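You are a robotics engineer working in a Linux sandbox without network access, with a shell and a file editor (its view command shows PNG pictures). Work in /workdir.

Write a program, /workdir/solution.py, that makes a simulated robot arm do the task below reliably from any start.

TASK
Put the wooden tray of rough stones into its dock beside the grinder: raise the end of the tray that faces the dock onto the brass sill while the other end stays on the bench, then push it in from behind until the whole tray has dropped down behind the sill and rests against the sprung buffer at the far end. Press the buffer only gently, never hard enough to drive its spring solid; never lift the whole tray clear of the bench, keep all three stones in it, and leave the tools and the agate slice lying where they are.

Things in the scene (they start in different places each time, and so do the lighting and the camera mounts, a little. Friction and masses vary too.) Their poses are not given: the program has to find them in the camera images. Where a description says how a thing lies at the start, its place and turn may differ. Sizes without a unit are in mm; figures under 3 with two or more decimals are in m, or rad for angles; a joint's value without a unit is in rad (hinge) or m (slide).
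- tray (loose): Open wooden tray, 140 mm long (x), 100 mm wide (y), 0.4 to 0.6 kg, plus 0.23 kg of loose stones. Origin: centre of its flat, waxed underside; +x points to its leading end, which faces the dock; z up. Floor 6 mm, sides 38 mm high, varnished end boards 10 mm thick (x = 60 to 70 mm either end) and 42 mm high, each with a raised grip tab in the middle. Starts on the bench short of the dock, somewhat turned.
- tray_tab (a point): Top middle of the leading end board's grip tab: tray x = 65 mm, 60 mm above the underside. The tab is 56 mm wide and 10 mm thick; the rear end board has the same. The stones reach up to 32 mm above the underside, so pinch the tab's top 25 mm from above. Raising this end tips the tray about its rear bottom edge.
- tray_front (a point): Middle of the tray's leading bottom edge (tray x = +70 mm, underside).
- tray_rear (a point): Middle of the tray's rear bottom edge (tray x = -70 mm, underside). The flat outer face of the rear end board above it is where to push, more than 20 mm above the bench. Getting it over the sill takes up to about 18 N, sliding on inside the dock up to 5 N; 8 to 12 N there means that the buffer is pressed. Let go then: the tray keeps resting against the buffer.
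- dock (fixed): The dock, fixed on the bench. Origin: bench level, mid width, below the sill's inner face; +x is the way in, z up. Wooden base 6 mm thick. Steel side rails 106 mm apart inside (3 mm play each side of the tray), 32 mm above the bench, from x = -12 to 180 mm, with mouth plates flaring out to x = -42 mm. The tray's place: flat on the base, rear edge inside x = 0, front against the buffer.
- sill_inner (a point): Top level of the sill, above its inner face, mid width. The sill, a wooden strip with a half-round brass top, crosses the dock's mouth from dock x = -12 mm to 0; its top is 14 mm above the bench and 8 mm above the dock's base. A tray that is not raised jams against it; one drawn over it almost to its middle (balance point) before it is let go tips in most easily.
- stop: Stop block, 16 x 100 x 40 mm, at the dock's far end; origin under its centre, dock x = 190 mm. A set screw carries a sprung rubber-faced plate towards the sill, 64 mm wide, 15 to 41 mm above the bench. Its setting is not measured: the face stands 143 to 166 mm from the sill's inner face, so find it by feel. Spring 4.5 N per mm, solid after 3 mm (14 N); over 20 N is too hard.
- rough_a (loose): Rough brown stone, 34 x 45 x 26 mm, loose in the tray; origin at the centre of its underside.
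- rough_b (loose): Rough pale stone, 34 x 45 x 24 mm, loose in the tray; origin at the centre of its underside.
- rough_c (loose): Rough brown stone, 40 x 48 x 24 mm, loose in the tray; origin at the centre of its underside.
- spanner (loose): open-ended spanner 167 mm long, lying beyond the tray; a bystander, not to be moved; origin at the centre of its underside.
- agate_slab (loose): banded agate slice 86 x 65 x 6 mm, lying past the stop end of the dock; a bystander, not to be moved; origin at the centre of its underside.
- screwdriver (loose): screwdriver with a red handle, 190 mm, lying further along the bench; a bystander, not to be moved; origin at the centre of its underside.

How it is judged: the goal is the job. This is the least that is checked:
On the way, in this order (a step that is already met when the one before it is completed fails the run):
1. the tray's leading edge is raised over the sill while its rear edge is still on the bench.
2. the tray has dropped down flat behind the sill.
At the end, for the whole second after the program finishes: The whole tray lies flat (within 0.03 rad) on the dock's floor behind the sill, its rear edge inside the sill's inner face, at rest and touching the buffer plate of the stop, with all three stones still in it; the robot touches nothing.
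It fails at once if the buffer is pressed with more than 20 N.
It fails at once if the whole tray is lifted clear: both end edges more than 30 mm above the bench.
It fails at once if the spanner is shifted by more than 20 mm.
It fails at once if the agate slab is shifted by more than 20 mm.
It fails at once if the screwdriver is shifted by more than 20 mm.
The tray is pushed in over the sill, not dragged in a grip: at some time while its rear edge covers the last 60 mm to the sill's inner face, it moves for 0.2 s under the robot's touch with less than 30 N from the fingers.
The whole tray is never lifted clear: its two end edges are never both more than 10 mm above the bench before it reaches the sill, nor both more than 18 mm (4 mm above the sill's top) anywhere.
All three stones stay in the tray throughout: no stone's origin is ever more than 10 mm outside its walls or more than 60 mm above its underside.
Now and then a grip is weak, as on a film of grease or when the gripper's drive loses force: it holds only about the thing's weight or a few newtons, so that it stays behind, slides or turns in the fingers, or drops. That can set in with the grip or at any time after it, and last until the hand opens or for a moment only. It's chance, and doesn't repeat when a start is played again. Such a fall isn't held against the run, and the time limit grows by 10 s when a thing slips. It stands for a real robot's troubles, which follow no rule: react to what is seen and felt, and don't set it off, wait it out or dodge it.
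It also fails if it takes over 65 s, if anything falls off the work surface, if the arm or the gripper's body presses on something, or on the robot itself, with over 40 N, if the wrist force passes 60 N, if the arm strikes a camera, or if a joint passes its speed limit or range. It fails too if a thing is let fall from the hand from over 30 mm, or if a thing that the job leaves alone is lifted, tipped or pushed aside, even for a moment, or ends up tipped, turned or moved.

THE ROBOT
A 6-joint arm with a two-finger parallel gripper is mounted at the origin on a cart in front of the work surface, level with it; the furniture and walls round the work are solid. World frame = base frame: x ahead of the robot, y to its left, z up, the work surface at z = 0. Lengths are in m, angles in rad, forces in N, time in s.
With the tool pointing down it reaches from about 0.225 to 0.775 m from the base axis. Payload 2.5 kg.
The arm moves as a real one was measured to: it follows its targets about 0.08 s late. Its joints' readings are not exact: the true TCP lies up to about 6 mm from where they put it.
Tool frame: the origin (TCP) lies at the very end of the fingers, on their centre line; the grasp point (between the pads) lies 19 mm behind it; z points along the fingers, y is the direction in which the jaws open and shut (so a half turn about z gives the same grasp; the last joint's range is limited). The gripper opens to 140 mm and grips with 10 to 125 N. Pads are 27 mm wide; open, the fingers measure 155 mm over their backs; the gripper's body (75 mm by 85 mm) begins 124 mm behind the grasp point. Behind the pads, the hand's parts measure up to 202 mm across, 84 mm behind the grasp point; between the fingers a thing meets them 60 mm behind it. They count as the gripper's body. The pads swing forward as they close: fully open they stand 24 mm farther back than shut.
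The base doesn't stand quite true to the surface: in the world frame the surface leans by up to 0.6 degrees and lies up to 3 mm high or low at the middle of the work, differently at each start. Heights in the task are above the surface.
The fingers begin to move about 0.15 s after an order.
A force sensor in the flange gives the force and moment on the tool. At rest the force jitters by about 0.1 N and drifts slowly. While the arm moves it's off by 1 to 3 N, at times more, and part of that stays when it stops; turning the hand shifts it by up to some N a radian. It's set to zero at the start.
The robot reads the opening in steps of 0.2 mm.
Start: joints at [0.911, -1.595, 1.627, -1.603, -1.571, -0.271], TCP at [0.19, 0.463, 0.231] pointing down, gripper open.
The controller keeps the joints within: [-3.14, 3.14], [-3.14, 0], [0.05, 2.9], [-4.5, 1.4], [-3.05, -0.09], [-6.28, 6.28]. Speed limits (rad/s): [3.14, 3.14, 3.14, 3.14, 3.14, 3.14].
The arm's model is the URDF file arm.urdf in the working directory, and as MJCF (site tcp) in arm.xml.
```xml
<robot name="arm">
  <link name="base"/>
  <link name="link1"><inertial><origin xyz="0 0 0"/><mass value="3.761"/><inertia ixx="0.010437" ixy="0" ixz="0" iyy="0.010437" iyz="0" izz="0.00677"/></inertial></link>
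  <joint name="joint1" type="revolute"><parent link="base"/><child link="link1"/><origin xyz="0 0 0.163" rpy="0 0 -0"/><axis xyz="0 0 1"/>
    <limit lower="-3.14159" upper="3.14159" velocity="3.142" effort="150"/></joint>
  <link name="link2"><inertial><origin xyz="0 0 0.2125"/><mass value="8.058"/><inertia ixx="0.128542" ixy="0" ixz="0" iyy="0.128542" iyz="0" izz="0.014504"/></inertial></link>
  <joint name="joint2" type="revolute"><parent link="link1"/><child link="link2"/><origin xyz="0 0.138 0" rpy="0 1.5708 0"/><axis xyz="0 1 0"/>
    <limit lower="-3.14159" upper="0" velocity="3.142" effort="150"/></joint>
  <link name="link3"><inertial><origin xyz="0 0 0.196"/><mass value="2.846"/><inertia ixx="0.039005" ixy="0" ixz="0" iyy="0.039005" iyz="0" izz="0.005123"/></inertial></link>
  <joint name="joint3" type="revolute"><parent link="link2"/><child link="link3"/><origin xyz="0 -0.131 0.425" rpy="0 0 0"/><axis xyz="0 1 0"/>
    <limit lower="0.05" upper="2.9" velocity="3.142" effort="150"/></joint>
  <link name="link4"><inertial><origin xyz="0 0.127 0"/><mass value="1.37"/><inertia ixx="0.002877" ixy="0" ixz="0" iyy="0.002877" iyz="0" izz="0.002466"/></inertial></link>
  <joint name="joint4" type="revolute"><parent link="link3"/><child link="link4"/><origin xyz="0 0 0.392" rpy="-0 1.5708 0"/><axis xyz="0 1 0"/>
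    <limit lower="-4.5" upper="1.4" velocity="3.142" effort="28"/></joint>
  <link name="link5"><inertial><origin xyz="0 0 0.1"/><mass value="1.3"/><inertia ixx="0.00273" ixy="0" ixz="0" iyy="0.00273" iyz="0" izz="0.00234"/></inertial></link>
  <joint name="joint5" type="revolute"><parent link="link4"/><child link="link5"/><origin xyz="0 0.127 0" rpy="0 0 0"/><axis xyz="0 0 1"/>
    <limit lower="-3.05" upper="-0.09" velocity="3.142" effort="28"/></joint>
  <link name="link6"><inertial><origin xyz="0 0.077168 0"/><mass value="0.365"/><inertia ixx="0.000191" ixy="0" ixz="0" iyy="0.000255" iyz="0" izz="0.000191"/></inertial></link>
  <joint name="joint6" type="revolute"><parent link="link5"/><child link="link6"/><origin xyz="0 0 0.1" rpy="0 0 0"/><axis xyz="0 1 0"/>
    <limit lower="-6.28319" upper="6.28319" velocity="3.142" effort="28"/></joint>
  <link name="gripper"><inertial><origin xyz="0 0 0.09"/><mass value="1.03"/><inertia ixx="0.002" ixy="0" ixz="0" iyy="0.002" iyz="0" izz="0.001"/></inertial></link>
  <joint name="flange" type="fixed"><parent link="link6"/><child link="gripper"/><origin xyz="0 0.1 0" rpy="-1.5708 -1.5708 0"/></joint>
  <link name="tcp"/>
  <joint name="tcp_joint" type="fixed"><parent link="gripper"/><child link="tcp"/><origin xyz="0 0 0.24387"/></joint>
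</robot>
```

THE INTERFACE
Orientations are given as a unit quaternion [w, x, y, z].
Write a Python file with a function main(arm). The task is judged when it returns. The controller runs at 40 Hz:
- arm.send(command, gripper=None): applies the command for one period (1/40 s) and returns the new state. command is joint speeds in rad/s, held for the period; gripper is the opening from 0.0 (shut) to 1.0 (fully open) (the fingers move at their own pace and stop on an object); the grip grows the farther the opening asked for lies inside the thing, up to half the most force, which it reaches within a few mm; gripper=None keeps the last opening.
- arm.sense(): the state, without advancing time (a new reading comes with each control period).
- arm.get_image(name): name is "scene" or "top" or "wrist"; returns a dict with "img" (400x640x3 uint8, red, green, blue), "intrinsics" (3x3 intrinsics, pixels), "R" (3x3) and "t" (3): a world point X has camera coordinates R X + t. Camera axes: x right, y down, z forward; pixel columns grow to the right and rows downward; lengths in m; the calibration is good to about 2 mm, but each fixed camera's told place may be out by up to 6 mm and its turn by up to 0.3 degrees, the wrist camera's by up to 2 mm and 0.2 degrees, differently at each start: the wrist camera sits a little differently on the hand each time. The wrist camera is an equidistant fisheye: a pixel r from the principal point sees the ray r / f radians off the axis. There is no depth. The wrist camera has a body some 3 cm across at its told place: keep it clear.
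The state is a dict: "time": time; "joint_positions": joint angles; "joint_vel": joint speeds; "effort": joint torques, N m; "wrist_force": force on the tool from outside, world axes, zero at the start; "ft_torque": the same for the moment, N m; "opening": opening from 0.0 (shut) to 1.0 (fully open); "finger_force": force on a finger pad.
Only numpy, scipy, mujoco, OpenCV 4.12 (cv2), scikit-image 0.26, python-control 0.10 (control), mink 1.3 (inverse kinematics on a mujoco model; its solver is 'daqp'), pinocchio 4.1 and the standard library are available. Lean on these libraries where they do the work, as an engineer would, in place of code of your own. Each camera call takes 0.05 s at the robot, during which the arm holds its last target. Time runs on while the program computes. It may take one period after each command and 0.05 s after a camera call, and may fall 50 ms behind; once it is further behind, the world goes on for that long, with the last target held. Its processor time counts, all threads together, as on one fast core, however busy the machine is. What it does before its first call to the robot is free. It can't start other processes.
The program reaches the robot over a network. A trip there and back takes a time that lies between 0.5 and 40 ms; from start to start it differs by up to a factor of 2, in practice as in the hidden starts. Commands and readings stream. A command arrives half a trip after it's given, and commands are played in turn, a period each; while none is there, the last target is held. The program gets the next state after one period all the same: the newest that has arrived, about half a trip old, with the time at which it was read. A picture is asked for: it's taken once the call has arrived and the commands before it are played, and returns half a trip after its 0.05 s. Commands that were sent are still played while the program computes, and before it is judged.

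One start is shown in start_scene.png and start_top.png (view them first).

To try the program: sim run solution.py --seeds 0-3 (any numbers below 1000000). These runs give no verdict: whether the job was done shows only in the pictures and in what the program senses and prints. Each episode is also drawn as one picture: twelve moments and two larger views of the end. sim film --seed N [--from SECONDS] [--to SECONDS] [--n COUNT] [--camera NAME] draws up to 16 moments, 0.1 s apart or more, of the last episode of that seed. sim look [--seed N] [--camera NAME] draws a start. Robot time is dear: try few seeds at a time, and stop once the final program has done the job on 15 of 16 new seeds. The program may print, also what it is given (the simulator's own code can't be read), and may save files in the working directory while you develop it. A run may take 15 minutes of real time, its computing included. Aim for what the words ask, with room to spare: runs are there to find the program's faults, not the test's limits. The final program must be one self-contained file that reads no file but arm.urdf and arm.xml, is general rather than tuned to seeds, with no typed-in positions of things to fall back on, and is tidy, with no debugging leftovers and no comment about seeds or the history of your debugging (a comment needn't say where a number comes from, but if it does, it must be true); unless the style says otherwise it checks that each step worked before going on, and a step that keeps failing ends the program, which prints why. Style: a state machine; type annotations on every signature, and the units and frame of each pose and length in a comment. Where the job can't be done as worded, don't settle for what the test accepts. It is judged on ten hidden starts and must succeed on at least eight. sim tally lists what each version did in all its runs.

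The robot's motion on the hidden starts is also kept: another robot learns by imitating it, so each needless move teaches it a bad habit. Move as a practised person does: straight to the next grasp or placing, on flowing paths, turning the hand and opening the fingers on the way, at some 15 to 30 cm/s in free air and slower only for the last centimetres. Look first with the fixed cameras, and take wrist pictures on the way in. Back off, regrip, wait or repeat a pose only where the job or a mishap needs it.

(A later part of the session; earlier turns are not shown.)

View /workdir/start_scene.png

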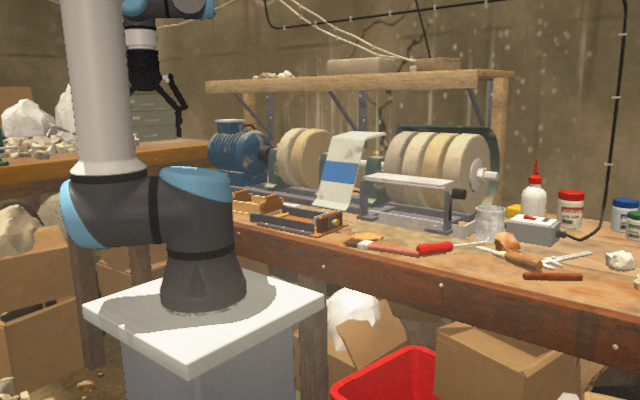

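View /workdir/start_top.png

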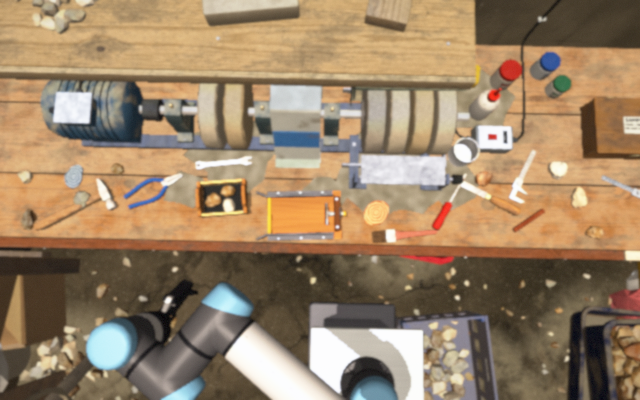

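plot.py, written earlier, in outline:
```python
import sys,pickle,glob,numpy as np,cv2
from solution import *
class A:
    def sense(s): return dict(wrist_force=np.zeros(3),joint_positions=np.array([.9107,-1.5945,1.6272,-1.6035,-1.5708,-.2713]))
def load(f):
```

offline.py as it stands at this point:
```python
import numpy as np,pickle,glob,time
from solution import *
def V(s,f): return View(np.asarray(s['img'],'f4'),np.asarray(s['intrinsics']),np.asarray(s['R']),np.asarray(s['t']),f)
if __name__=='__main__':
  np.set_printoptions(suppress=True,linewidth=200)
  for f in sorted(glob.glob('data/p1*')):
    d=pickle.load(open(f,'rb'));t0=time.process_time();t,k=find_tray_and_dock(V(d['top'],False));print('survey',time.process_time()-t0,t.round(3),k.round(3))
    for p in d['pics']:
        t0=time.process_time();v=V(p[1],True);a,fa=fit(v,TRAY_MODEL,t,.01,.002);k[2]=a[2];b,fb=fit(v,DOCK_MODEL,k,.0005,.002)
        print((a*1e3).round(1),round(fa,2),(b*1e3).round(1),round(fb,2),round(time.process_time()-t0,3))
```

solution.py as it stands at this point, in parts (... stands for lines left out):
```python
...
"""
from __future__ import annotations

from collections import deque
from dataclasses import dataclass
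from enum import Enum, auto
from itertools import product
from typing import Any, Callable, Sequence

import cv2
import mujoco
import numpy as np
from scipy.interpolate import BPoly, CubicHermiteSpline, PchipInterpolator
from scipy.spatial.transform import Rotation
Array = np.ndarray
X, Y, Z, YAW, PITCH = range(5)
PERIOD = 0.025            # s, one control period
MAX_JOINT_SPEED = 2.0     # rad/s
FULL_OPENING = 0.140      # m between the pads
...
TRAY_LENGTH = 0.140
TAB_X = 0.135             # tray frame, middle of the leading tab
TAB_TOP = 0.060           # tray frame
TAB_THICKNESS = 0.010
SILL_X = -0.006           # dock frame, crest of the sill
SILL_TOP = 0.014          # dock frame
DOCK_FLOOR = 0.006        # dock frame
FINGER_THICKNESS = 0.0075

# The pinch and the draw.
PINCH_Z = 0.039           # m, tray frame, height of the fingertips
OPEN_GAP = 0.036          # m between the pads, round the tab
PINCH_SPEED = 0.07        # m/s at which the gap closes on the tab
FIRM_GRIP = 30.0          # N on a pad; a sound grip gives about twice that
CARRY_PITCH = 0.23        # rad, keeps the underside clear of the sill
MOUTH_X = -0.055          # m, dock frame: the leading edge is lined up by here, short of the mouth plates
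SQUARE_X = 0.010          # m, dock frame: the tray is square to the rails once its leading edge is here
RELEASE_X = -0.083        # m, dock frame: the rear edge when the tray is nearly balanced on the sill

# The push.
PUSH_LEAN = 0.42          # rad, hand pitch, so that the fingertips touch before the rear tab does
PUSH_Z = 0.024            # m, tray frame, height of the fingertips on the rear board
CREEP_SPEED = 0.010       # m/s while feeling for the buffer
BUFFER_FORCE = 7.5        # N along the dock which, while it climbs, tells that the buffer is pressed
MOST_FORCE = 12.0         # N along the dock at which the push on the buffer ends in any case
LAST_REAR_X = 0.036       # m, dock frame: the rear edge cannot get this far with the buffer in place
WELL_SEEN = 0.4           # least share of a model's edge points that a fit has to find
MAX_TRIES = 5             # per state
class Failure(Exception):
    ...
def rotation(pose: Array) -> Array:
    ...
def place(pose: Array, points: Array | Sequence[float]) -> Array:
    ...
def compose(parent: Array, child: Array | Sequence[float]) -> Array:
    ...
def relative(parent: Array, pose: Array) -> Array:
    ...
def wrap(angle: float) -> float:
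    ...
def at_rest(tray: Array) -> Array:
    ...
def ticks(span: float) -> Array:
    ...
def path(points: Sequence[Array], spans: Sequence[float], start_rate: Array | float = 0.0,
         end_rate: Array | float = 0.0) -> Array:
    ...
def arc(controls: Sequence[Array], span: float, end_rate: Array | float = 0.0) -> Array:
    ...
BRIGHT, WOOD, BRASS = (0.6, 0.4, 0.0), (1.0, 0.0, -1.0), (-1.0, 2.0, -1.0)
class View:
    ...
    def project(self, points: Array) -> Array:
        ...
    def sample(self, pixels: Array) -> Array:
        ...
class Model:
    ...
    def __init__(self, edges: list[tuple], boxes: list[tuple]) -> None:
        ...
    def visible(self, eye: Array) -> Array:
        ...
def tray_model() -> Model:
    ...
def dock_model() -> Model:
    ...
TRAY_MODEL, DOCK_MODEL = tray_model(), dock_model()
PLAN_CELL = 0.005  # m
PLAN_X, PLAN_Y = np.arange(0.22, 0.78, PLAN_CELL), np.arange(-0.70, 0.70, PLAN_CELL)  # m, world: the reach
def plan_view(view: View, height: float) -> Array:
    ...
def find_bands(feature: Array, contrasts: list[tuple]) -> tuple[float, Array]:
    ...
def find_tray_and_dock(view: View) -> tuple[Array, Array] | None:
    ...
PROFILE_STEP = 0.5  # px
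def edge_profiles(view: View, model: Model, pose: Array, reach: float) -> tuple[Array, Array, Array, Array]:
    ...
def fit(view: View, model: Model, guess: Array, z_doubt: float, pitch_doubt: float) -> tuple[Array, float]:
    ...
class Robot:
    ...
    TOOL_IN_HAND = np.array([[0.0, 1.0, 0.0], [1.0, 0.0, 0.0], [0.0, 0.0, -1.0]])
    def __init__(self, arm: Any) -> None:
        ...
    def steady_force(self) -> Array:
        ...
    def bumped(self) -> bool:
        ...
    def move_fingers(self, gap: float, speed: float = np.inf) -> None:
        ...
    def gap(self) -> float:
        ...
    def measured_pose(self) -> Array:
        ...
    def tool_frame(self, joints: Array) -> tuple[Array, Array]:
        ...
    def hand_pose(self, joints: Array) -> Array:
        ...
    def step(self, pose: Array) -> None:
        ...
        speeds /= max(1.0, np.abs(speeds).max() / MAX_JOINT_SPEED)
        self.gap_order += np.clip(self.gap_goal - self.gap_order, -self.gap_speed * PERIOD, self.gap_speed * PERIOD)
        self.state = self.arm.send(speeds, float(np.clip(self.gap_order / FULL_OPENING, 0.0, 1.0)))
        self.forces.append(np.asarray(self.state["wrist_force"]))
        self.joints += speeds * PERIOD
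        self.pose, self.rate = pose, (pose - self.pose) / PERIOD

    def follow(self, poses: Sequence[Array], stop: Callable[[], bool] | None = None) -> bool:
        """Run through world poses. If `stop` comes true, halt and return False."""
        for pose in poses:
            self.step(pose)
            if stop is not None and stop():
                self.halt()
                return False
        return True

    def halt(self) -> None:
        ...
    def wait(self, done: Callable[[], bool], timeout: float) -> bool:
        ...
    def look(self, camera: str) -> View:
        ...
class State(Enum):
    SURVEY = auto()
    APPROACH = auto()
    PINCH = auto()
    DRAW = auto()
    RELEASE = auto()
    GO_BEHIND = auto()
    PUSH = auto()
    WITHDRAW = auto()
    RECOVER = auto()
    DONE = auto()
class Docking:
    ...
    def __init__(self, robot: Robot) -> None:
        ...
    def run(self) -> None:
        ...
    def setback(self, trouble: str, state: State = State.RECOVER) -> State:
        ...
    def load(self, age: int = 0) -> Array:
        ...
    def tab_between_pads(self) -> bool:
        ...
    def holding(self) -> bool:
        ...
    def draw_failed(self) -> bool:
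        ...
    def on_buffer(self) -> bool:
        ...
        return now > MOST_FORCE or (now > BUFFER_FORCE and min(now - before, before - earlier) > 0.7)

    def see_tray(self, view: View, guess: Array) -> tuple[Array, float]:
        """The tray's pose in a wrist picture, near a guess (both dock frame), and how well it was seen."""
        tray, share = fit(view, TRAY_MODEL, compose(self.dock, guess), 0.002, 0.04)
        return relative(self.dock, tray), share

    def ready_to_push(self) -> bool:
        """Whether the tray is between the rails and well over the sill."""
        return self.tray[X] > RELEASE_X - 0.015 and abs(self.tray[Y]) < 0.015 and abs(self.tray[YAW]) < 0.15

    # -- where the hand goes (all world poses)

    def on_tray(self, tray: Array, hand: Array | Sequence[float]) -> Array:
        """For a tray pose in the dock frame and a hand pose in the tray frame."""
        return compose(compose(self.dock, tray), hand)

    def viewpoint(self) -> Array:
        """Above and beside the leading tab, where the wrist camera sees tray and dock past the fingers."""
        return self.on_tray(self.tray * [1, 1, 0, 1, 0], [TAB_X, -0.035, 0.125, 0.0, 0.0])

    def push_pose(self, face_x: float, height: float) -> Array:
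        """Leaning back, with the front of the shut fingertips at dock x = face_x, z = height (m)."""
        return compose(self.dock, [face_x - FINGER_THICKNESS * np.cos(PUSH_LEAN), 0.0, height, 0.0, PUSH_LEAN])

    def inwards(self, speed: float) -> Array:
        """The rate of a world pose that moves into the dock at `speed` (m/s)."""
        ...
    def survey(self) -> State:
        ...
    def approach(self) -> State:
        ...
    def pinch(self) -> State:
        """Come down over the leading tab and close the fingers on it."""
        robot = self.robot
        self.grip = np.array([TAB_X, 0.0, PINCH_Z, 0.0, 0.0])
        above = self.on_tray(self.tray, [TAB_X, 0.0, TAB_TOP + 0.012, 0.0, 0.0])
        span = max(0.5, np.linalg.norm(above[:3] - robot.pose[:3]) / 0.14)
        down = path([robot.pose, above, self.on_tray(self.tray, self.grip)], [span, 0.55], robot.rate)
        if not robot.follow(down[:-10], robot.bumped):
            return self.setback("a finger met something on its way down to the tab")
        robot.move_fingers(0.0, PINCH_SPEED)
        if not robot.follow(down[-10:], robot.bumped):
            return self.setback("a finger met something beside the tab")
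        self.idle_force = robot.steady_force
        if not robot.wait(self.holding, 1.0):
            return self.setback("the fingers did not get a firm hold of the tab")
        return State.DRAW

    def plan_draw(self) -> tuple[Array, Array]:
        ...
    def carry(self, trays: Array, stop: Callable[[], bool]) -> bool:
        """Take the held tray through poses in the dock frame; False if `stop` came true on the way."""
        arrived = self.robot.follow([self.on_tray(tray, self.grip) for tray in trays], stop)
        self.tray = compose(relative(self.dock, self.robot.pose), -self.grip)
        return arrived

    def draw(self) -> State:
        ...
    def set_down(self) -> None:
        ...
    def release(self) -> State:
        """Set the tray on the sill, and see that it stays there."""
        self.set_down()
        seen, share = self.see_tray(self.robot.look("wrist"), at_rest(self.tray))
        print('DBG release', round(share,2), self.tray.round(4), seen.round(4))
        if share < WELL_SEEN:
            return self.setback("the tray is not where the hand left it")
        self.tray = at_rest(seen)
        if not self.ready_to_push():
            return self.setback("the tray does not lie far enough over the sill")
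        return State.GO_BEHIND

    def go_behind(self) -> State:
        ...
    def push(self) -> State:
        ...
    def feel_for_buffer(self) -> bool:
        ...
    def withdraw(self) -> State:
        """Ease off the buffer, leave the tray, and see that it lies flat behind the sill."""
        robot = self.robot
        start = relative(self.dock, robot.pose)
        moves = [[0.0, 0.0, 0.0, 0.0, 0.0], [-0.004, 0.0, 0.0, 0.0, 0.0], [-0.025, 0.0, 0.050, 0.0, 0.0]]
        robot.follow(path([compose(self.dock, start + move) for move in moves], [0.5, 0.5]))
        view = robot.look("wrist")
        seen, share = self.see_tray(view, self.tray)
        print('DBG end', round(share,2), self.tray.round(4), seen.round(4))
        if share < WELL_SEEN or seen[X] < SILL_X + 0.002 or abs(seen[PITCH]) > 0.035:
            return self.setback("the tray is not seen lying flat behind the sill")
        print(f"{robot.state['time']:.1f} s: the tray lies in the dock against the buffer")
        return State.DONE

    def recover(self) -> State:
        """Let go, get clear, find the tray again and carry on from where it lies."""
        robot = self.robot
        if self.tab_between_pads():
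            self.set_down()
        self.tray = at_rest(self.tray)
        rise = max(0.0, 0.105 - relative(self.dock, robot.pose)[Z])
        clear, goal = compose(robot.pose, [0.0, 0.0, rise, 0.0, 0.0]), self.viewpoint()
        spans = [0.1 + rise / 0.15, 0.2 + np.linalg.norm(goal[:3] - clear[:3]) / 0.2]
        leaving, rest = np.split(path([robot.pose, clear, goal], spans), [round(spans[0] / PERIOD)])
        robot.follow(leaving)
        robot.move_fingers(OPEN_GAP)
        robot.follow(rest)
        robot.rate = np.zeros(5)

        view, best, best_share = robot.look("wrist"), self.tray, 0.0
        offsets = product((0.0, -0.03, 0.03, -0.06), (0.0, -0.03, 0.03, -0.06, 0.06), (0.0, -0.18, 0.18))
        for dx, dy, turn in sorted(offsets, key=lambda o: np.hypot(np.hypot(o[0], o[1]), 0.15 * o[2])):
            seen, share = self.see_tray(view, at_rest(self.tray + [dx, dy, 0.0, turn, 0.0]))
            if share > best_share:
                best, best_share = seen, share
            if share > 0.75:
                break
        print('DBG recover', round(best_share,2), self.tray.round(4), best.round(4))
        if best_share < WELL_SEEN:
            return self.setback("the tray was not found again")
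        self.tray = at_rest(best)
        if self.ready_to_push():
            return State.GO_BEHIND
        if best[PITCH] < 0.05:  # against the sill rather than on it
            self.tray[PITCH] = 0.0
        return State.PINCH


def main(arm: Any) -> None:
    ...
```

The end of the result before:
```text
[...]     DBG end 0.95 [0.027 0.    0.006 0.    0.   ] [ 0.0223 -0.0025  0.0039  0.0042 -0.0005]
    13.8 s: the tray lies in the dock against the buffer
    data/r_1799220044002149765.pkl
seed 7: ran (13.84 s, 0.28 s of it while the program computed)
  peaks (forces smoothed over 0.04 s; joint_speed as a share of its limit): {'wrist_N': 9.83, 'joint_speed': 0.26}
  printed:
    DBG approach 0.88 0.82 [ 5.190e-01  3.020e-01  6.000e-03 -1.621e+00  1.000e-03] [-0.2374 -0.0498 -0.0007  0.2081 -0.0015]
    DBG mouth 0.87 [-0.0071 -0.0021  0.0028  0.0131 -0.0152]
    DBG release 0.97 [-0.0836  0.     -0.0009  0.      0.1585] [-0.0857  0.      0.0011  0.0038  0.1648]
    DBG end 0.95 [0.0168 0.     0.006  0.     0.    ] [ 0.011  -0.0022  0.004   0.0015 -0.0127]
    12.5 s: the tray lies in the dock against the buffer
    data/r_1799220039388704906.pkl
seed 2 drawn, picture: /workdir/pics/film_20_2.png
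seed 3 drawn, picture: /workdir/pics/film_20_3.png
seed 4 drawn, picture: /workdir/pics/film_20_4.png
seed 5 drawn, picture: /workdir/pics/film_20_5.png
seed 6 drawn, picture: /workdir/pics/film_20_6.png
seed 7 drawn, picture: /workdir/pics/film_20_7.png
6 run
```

```bash
cd /workdir; python plot.py data/r_1799220015659817093.pkl data/r_1799220003922904321.pkl; cat > swept.py <<'E'
from plot import *
from offline import V
ims=[]
for f in sorted(glob.glob('data/r_*'))[-12:]:
    d=load(f);dock=d['marks'][-1][3];v=V([p for p in d['pics'] if p[1]=='wrist'][0][2],1)
    x,y=np.meshgrid(np.arange(-.36,.06,.001),np.arange(.19,-.14,-.001))
    im=v.sample(v.project(place(dock,np.stack([x,y,0*x+.003],-1)))).astype('u1')
    M=d['marks']
    for a,b in zip(M,M[1:]):
        if a[0]=='draw':
            for p in d['P'][a[1]:b[1]:8]:
                t=compose(p,-np.array([TAB_X,0,PINCH_Z,0,0]));c=place(t,[[0,.05,0],[.14,.05,0],[.14,-.05,0],[0,-.05,0]])
                cv2.polylines(im,[np.int32(np.c_[(c[:,0]+.36)*1e3,(.19-c[:,1])*1e3])],True,(0,0,255),1)
    for s in(1,-1): cv2.line(im,(348,190-53*s),(318,190-69*s),(0,255,0),2)
    ims.append(im)
while len(ims)%3: ims.append(ims[0]*0)
cv2.imwrite('pics/b.png',np.vstack([np.hstack(ims[i:i+3]) for i in range(0,len(ims),3)])[...,::-1])
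E
python swept.py
```

View /workdir/pics/a.png

View /workdir/pics/b.png

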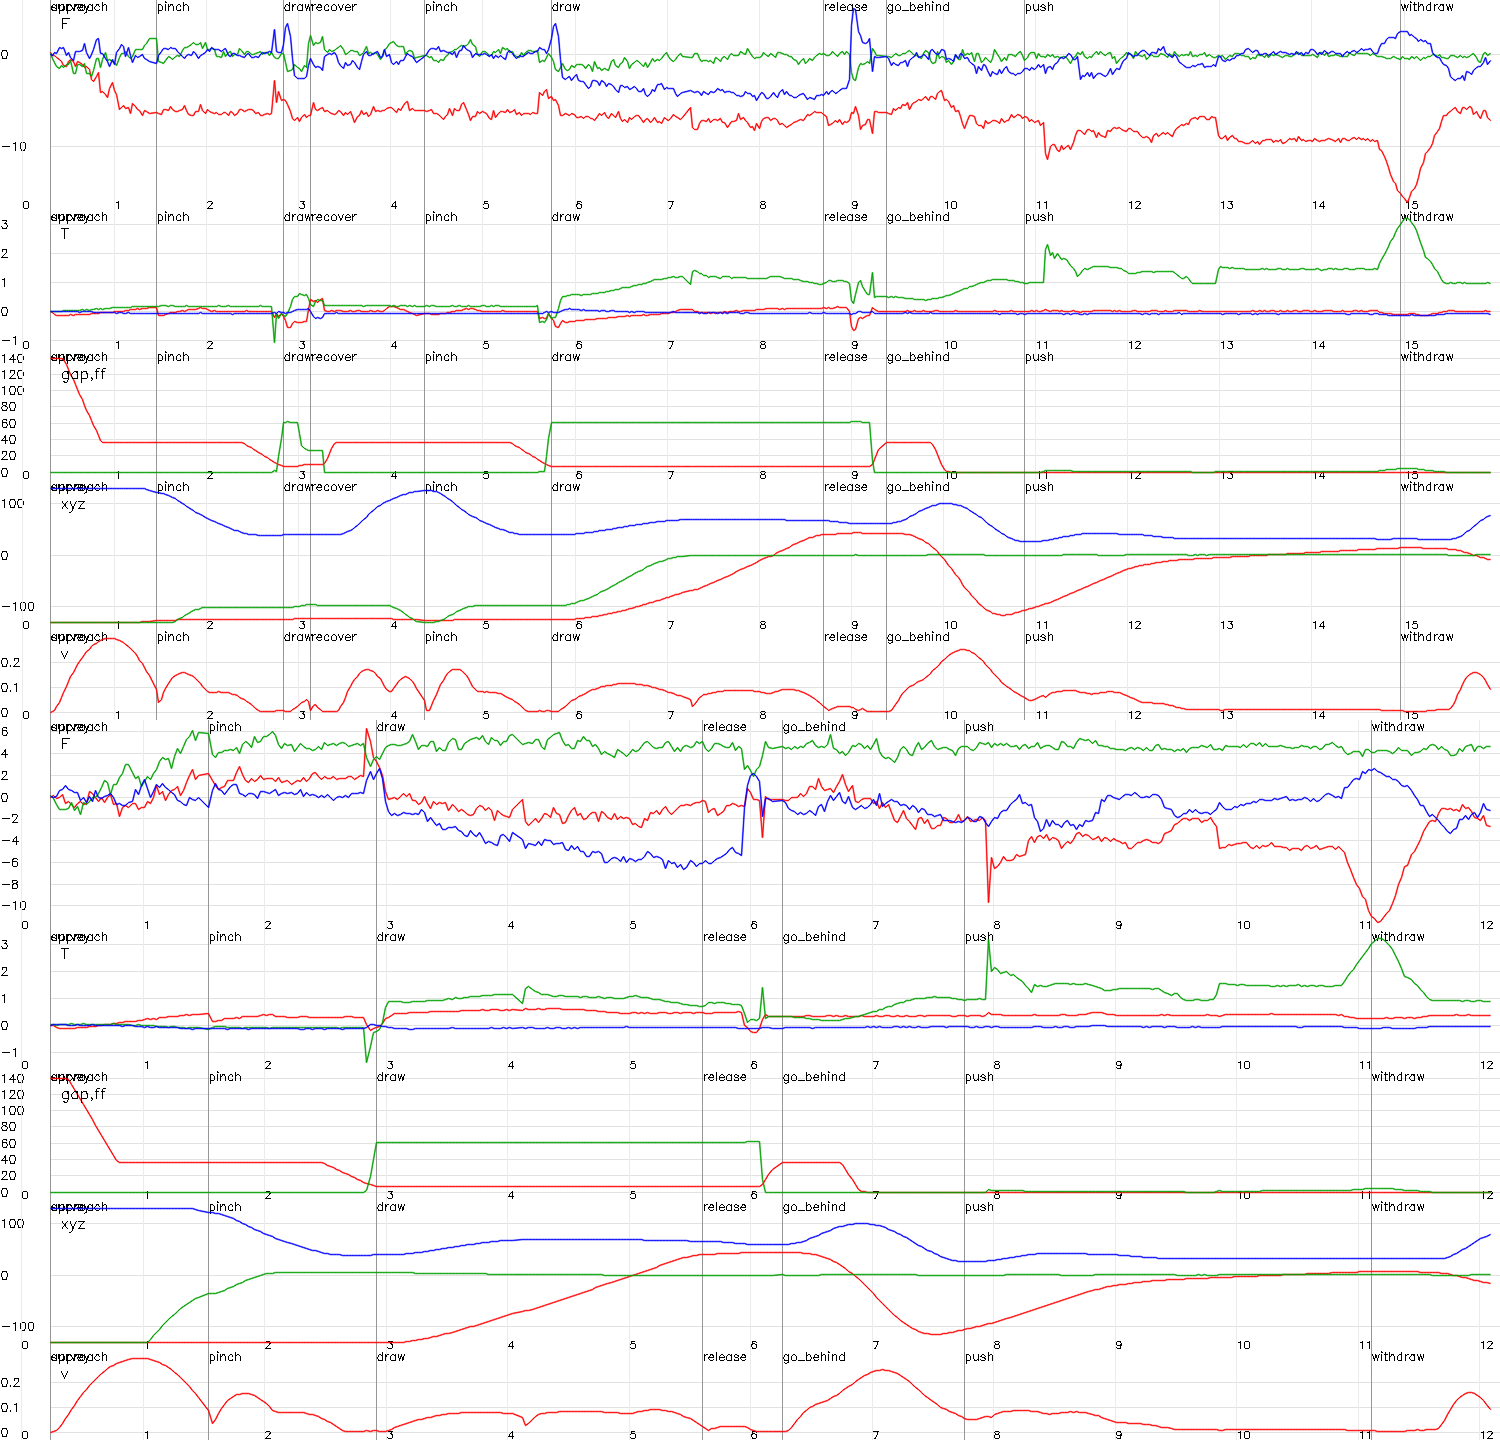

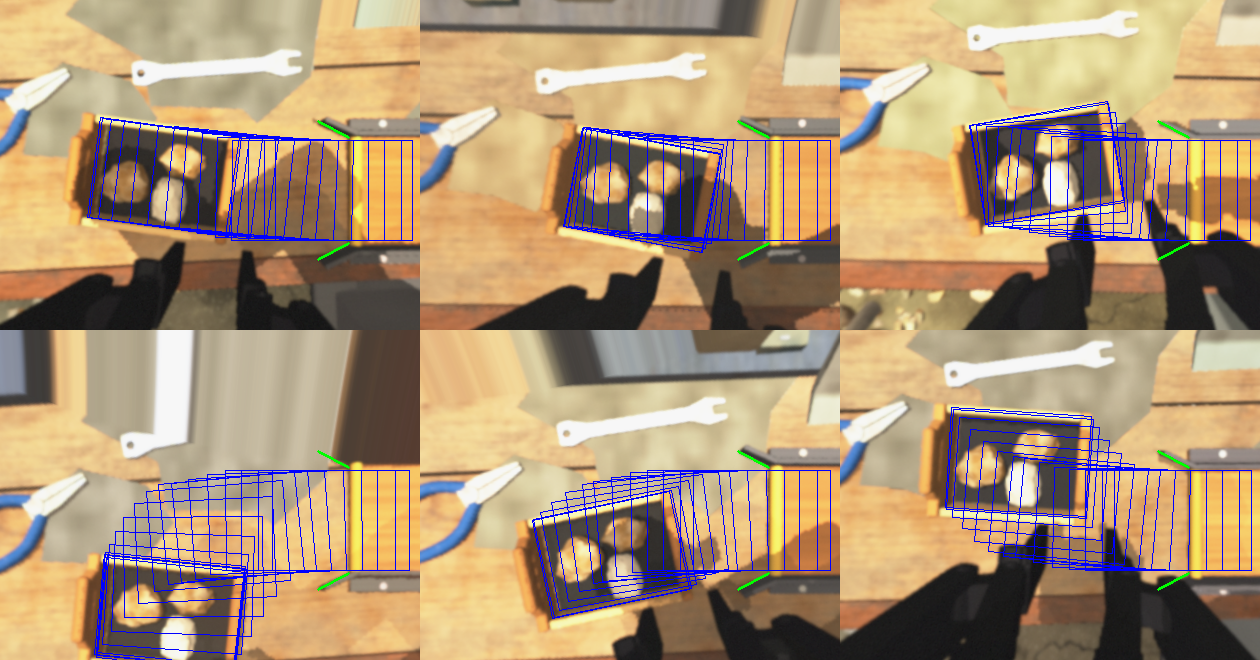

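```bash
cd /workdir; cat > loads.py <<'E'
from plot import *
np.set_printoptions(suppress=True,linewidth=200,precision=1)
for f in sorted(glob.glob('data/r_*')):
    d=load(f);M=d['marks']
    for a,b,c in zip(M,M[1:],M[2:]):
        if a[0]=='draw' and b[0]=='release':
            z0=np.median(d['F'][a[1]-22:a[1]-10,2]);z1=np.median(d['F'][c[1]-2:c[1]+4,2])
            print(f[-12:],np.array([x.mean() for x in np.array_split(d['F'][a[1]+4:b[1],2]-z0,8)]),'idle after',round(z1-z0,1),'Fy',np.ptp(d['F'][a[1]+8:b[1],1]).round(1),'setdown peak',(d['F'][b[1]:c[1],2].max()-z1).round(1))
E
python loads.py
```

```text
22904321.pkl [-1.5 -2.7 -3.8 -4.1 -4.7 -5.6 -5.6 -6.2] idle after -0.4 Fy 2.3 setdown peak 2.7
72569320.pkl [-1.9 -2.1 -2.1 -2.6 -2.8 -3.4 -3.5 -3.4] idle after 0.3 Fy 2.3 setdown peak 5.7
86162892.pkl [-0.7 -0.9 -1.3 -1.5 -1.9 -2.9 -3.1 -3.2] idle after 0.6 Fy 2.3 setdown peak 5.0
59817093.pkl [-2.5 -3.1 -3.8 -3.7 -3.9 -4.2 -4.2 -4.4] idle after -0.3 Fy 2.4 setdown peak 5.5
88704906.pkl [-1.3 -1.5 -1.6 -1.9 -2.4 -2.8 -3.4 -3.8] idle after 0.6 Fy 2.2 setdown peak 4.2
02149765.pkl [-2.2 -2.7 -2.8 -2.8 -3.  -3.4 -3.1 -3.2] idle after -0.2 Fy 2.7 setdown peak 7.2
```

```bash
cd /workdir; python - <<'E'
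s=open('solution.py').read()
def rep(a,b):
    global s
    assert s.count(a)==1,(s.count(a),a); s=s.replace(a,b)
rep("Any, Callable, Sequence","Any, Callable, Iterable, Sequence")
rep("def follow(self, poses: Sequence[Array]","def follow(self, poses: Iterable[Array]")
rep('''CARRY_PITCH = 0.23 ''','''END_WEIGHT = 4.3          # N, the most that the raised end weighs while the bench bears the other
CARRY_PITCH = 0.23 ''')
rep('''        arrived = self.robot.follow([self.on_tray(tray, self.grip) for tray in trays], stop)
        self.tray = compose(relative(self.dock, self.robot.pose), -self.grip)
        return arrived
''','''        arrived = self.robot.follow((self.carrying_pose(tray) for tray in trays), stop)
        self.tray = compose(relative(self.dock, self.robot.pose), relative(self.grip, np.zeros(5)))
        return arrived
''')
rep('''    def push_pose(''','''    def carrying_pose(self, tray: Array) -> Array:
        """Holding the tray at a pose in the dock frame. Too much weight in the hand means that the
        rear edge is about to leave the bench, so the grip is then tilted a little to keep it down."""
        if self.load()[Z] < -END_WEIGHT:
            self.grip[PITCH] = min(self.grip[PITCH] + 0.001, 0.03)
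        return self.on_tray(tray, self.grip)

    def push_pose(''')
rep('''        return self.on_tray(self.tray * [1, 1, 0, 1, 0], [TAB_X, -0.035, 0.125, 0.0, 0.0])
''','''        tab = place(self.tray, [TAB_X, 0.0, 0.0])
        return compose(self.dock, [tab[X], 0.8 * tab[Y] - 0.038, 0.135, self.tray[YAW], 0.0])
''')
rep('''        above = self.on_tray(self.tray, [TAB_X, 0.0, TAB_TOP + 0.012, 0.0, 0.0])
        span = max(0.5, np.linalg.norm(above[:3] - robot.pose[:3]) / 0.14)
        down = path([robot.pose, above, self.on_tray(self.tray, self.grip)], [span, 0.55], robot.rate)
''','''        if self.astride_tab():
            down = path([robot.pose, self.on_tray(self.tray, self.grip)], [0.4])
        else:
            above = self.on_tray(self.tray, [TAB_X, 0.0, TAB_TOP + 0.012, 0.0, 0.0])
            span = max(0.5, np.linalg.norm(above[:3] - robot.pose[:3]) / 0.14)
            down = path([robot.pose, above, self.on_tray(self.tray, self.grip)], [span, 0.55], robot.rate)
''')
rep('''    def ready_to_push(''','''    def astride_tab(self) -> bool:
        """Whether the hand is low over the leading tab, with a finger on either side of it."""
        hand = relative(compose(self.dock, self.tray), self.robot.pose)
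        return bool((np.abs(hand - [TAB_X, 0.0, PINCH_Z, 0.0, 0.0]) < [0.009, 0.020, 0.020, 0.15, 0.15]).all())

    def ready_to_push(''')
a=s.index("    def recover(");b=s.index("def main(")
s=s[:a]+'''    def find_tray(self, offsets: Iterable[tuple[float, float, float]]) -> bool:
        """Look for the free tray at offsets (m, m, rad in the dock frame) from where it was last."""
        view, best, best_share = self.robot.look("wrist"), self.tray, 0.0
        for dx, dy, turn in sorted(offsets, key=lambda offset: np.linalg.norm(np.multiply(offset, [1, 1, 0.15]))):
            seen, share = self.see_tray(view, at_rest(self.tray + [dx, dy, 0.0, turn, 0.0]))
            if share > best_share:
                best, best_share = seen, share
            if share > 0.75:
                break
        print('DBG find', round(best_share,2), self.tray.round(4), best.round(4))
        if best_share < WELL_SEEN:
            return False
        self.tray = at_rest(best)
        if self.tray[PITCH] > 0.0 and best[PITCH] < 0.05:  # it lies against the sill rather than on it
            self.tray[PITCH] = 0.0
        return True

    def get_clear(self) -> None:
        """Draw the hand up out of the way, and go to the viewpoint with the fingers open."""
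        robot = self.robot
        rise = max(0.0, 0.105 - relative(self.dock, robot.pose)[Z])
        clear, goal = compose(robot.pose, [0.0, 0.0, rise, 0.0, 0.0]), self.viewpoint()
        spans = [0.1 + rise / 0.15, 0.2 + np.linalg.norm(goal[:3] - clear[:3]) / 0.2]
        leaving, rest = np.split(path([robot.pose, clear, goal], spans), [round(spans[0] / PERIOD)])
        robot.follow(leaving)
        robot.move_fingers(OPEN_GAP)
        robot.follow(rest)
        robot.rate = np.zeros(5)

    def recover(self) -> State:
        """Let go, find the tray again, from higher up if need be, and carry on from where it lies."""
        found = False
        if self.tab_between_pads():
            self.set_down()
            found = self.find_tray([(0.0, 0.0, 0.0)]) and self.astride_tab()
        if not found:
            self.get_clear()
            steps = (0.0, -0.03, 0.03, -0.06, 0.06)
            if not self.find_tray(product(steps[:4], steps, (0.0, -0.18, 0.18))):
                return self.setback("the tray was not found again")
        return State.GO_BEHIND if self.ready_to_push() else State.PINCH


'''+s[b:]
rep('''        seen, share = self.see_tray(self.robot.look("wrist"), at_rest(self.tray))
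        print('DBG release', round(share,2), self.tray.round(4), seen.round(4))
        if share < WELL_SEEN:
            return self.setback("the tray is not where the hand left it")
        self.tray = at_rest(seen)
''','''        if not self.find_tray([(0.0, 0.0, 0.0)]):
            return self.setback("the tray is not where the hand left it")
''')
rep("[-0.004, 0.0, 0.0, 0.0, 0.0]","[-0.005, 0.0, 0.0, 0.0, 0.0]")
open('solution.py','w').write(s)
E
cat > faulttail.py <<'E'

_send=_Rec.send
def _fsend(s,c,g=None):
    if not hasattr(s,'f'):
        import glob,os
        for k in range(99):
            try: os.close(os.open(f'data/lock{k}',os.O_CREAT|os.O_EXCL));break
            except FileExistsError: pass
        s.f=FAULTS[k%len(FAULTS)];print('FAULT',s.f)
    kind,start,dur=s.f
    draws=[m[1] for m in s.marks if m[0]=='draw'];n=len(s.log)-draws[0] if len(draws)==1 and s.marks[-1][0]=='draw' else -1
    active=start<=n<start+dur
    if active and kind in('grease','weak'): g=0.105
    st=dict(_send(s,c,g))
    if kind=='grease' and start<=n<start+dur+12: st['finger_force']=62.;st['opening']=.05
    return st
_Rec.send=_fsend
_wd=Docking.withdraw
def withdraw(self):
    r=_wd(self)
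    if self.robot.arm.f[0]=='again' and not hasattr(self,'once'): self.once=1;return State.RECOVER
    return r
Docking.withdraw=withdraw
E
mv data/r_* old; rm -f data/lock*; (cat solution.py devtail.py; echo "FAULTS=[('grease',2,20),('weak',66,20),('grease',50,6),('again',0,0)]"; cat faulttail.py) > fault.py; sim run fault.py --seeds 8-11
```

```text
seed 8: ran (20.22 s, 0.27 s of it while the program computed)
  peaks (forces smoothed over 0.04 s; joint_speed as a share of its limit): {'wrist_N': 9.67, 'joint_speed': 0.27}
  printed:
    FAULT ('again', 0, 0)
    DBG approach 0.91 0.64 [ 5.100e-01  2.710e-01  0.000e+00 -1.649e+00  1.000e-03] [-0.2318 -0.0605 -0.0005  0.2523 -0.0013]
    DBG mouth 0.97 [-0.0067 -0.0019  0.0027  0.007  -0.0102]
    DBG find 0.9 [-0.0837 -0.0002 -0.0009  0.0002  0.1781] [-0.0862  0.0002  0.0022 -0.0029  0.1695]
    DBG end 0.93 [0.0268 0.     0.006  0.     0.    ] [ 0.0229 -0.0021  0.0048  0.0054  0.0011]
    13.4 s: the tray lies in the dock against the buffer
    DBG find 0.83 [0.0268 0.     0.006  0.     0.    ] [ 0.0207  0.0015  0.009  -0.001  -0.0348]
    DBG end 0.93 [0.0267 0.     0.006  0.     0.    ] [ 0.0229 -0.0021  0.0045  0.0057  0.0035]
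    18.9 s: the tray lies in the dock against the buffer
    data/r_1799220271811255191.pkl
seed 9: ran (18.83 s, 0.15 s of it while the program computed)
  peaks (forces smoothed over 0.04 s; joint_speed as a share of its limit): {'wrist_N': 10.04, 'joint_speed': 0.22}
  printed:
    FAULT ('grease', 50, 6)
    DBG approach 0.98 0.77 [ 5.140e-01  2.770e-01  0.000e+00 -1.547e+00  1.000e-03] [-0.2394 -0.015  -0.0006  0.1084 -0.0019]
    DBG mouth 0.95 [-0.0058 -0.0015  0.002   0.0013 -0.0176]
    5.0 s: the grip on the tab gave way
    DBG find 0.96 [-0.1379 -0.0009 -0.0008  0.0065  0.23  ] [-0.1664 -0.006   0.0003  0.0374 -0.0175]
    7.6 s: the grip on the tab gave way
    DBG find 0.95 [-0.1675 -0.0059  0.0002  0.0393  0.0485] [-0.1689 -0.0065  0.002   0.04   -0.0049]
    DBG mouth 0.95 [-0.0015 -0.0001  0.0011 -0.0021 -0.0189]
    DBG find 0.95 [-0.0838 -0.0002 -0.0003  0.0002  0.1819] [-0.0849  0.      0.0013 -0.0026  0.1749]
    DBG end 0.95 [0.018 0.    0.006 0.    0.   ] [ 0.0156 -0.0034  0.0046  0.005   0.0066]
    17.5 s: the tray lies in the dock against the buffer
    data/r_1799220279981977416.pkl
seed 10: ran (16.21 s, 0.17 s of it while the program computed)
  peaks (forces smoothed over 0.04 s; joint_speed as a share of its limit): {'wrist_N': 9.77, 'joint_speed': 0.27}
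  printed:
    FAULT ('weak', 66, 20)
    DBG approach 0.86 0.74 [ 5.120e-01  3.020e-01  5.000e-03 -1.617e+00  1.000e-03] [-0.1918 -0.021  -0.0007 -0.0231 -0.002 ]
    DBG mouth 0.74 [-0.004  -0.0011  0.0017 -0.0012 -0.0165]
    5.0 s: the grip on the tab gave way
    DBG find 0.64 [-0.1166 -0.     -0.0011 -0.0005  0.2288] [-0.1254 -0.0004 -0.0014  0.0011  0.1256]
    DBG mouth 0.77 [-0.0029  0.0001  0.0007  0.0001 -0.0128]
    DBG find 0.74 [-8.390e-02 -1.000e-04 -0.000e+00  1.000e-04  1.738e-01] [-0.087  -0.      0.0007  0.0005  0.1632]
    DBG end 0.94 [0.0217 0.     0.006  0.     0.    ] [ 0.0156 -0.0024  0.0035  0.0024 -0.0072]
    14.9 s: the tray lies in the dock against the buffer
    data/r_1799220248016579937.pkl
seed 11: ran (15.88 s, 0.16 s of it while the program computed)
  peaks (forces smoothed over 0.04 s; joint_speed as a share of its limit): {'wrist_N': 10.31, 'joint_speed': 0.42}
  printed:
    FAULT ('grease', 2, 20)
    DBG approach 0.66 0.78 [ 4.58e-01  3.11e-01 -2.00e-03 -1.67e+00  1.00e-03] [-0.212  -0.0074 -0.0005 -0.0997 -0.0009]
    3.8 s: the grip on the tab gave way
    DBG find 0.9 [-0.1938 -0.0065 -0.0008  0.0438  0.2244] [-2.119e-01 -8.700e-03  1.000e-04 -8.930e-02  2.500e-03]
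    DBG mouth 0.95 [-0.0033  0.0006  0.0001 -0.0023 -0.0037]
    DBG find 0.84 [-8.370e-02 -2.000e-04 -1.000e-04  2.000e-04  1.781e-01] [-8.450e-02  4.000e-04 -1.000e-04  1.200e-03  1.774e-01]
    DBG end 0.63 [0.011 0.    0.006 0.    0.   ] [ 0.0078 -0.0007  0.0038 -0.0001  0.0149]
    14.6 s: the tray lies in the dock against the buffer
    data/r_1799220253102100515.pkl
seed 8 drawn, picture: /workdir/pics/film_24_8.png
seed 9 drawn, picture: /workdir/pics/film_24_9.png
seed 10 drawn, picture: /workdir/pics/film_24_10.png
seed 11 drawn, picture: /workdir/pics/film_24_11.png
4 run
```

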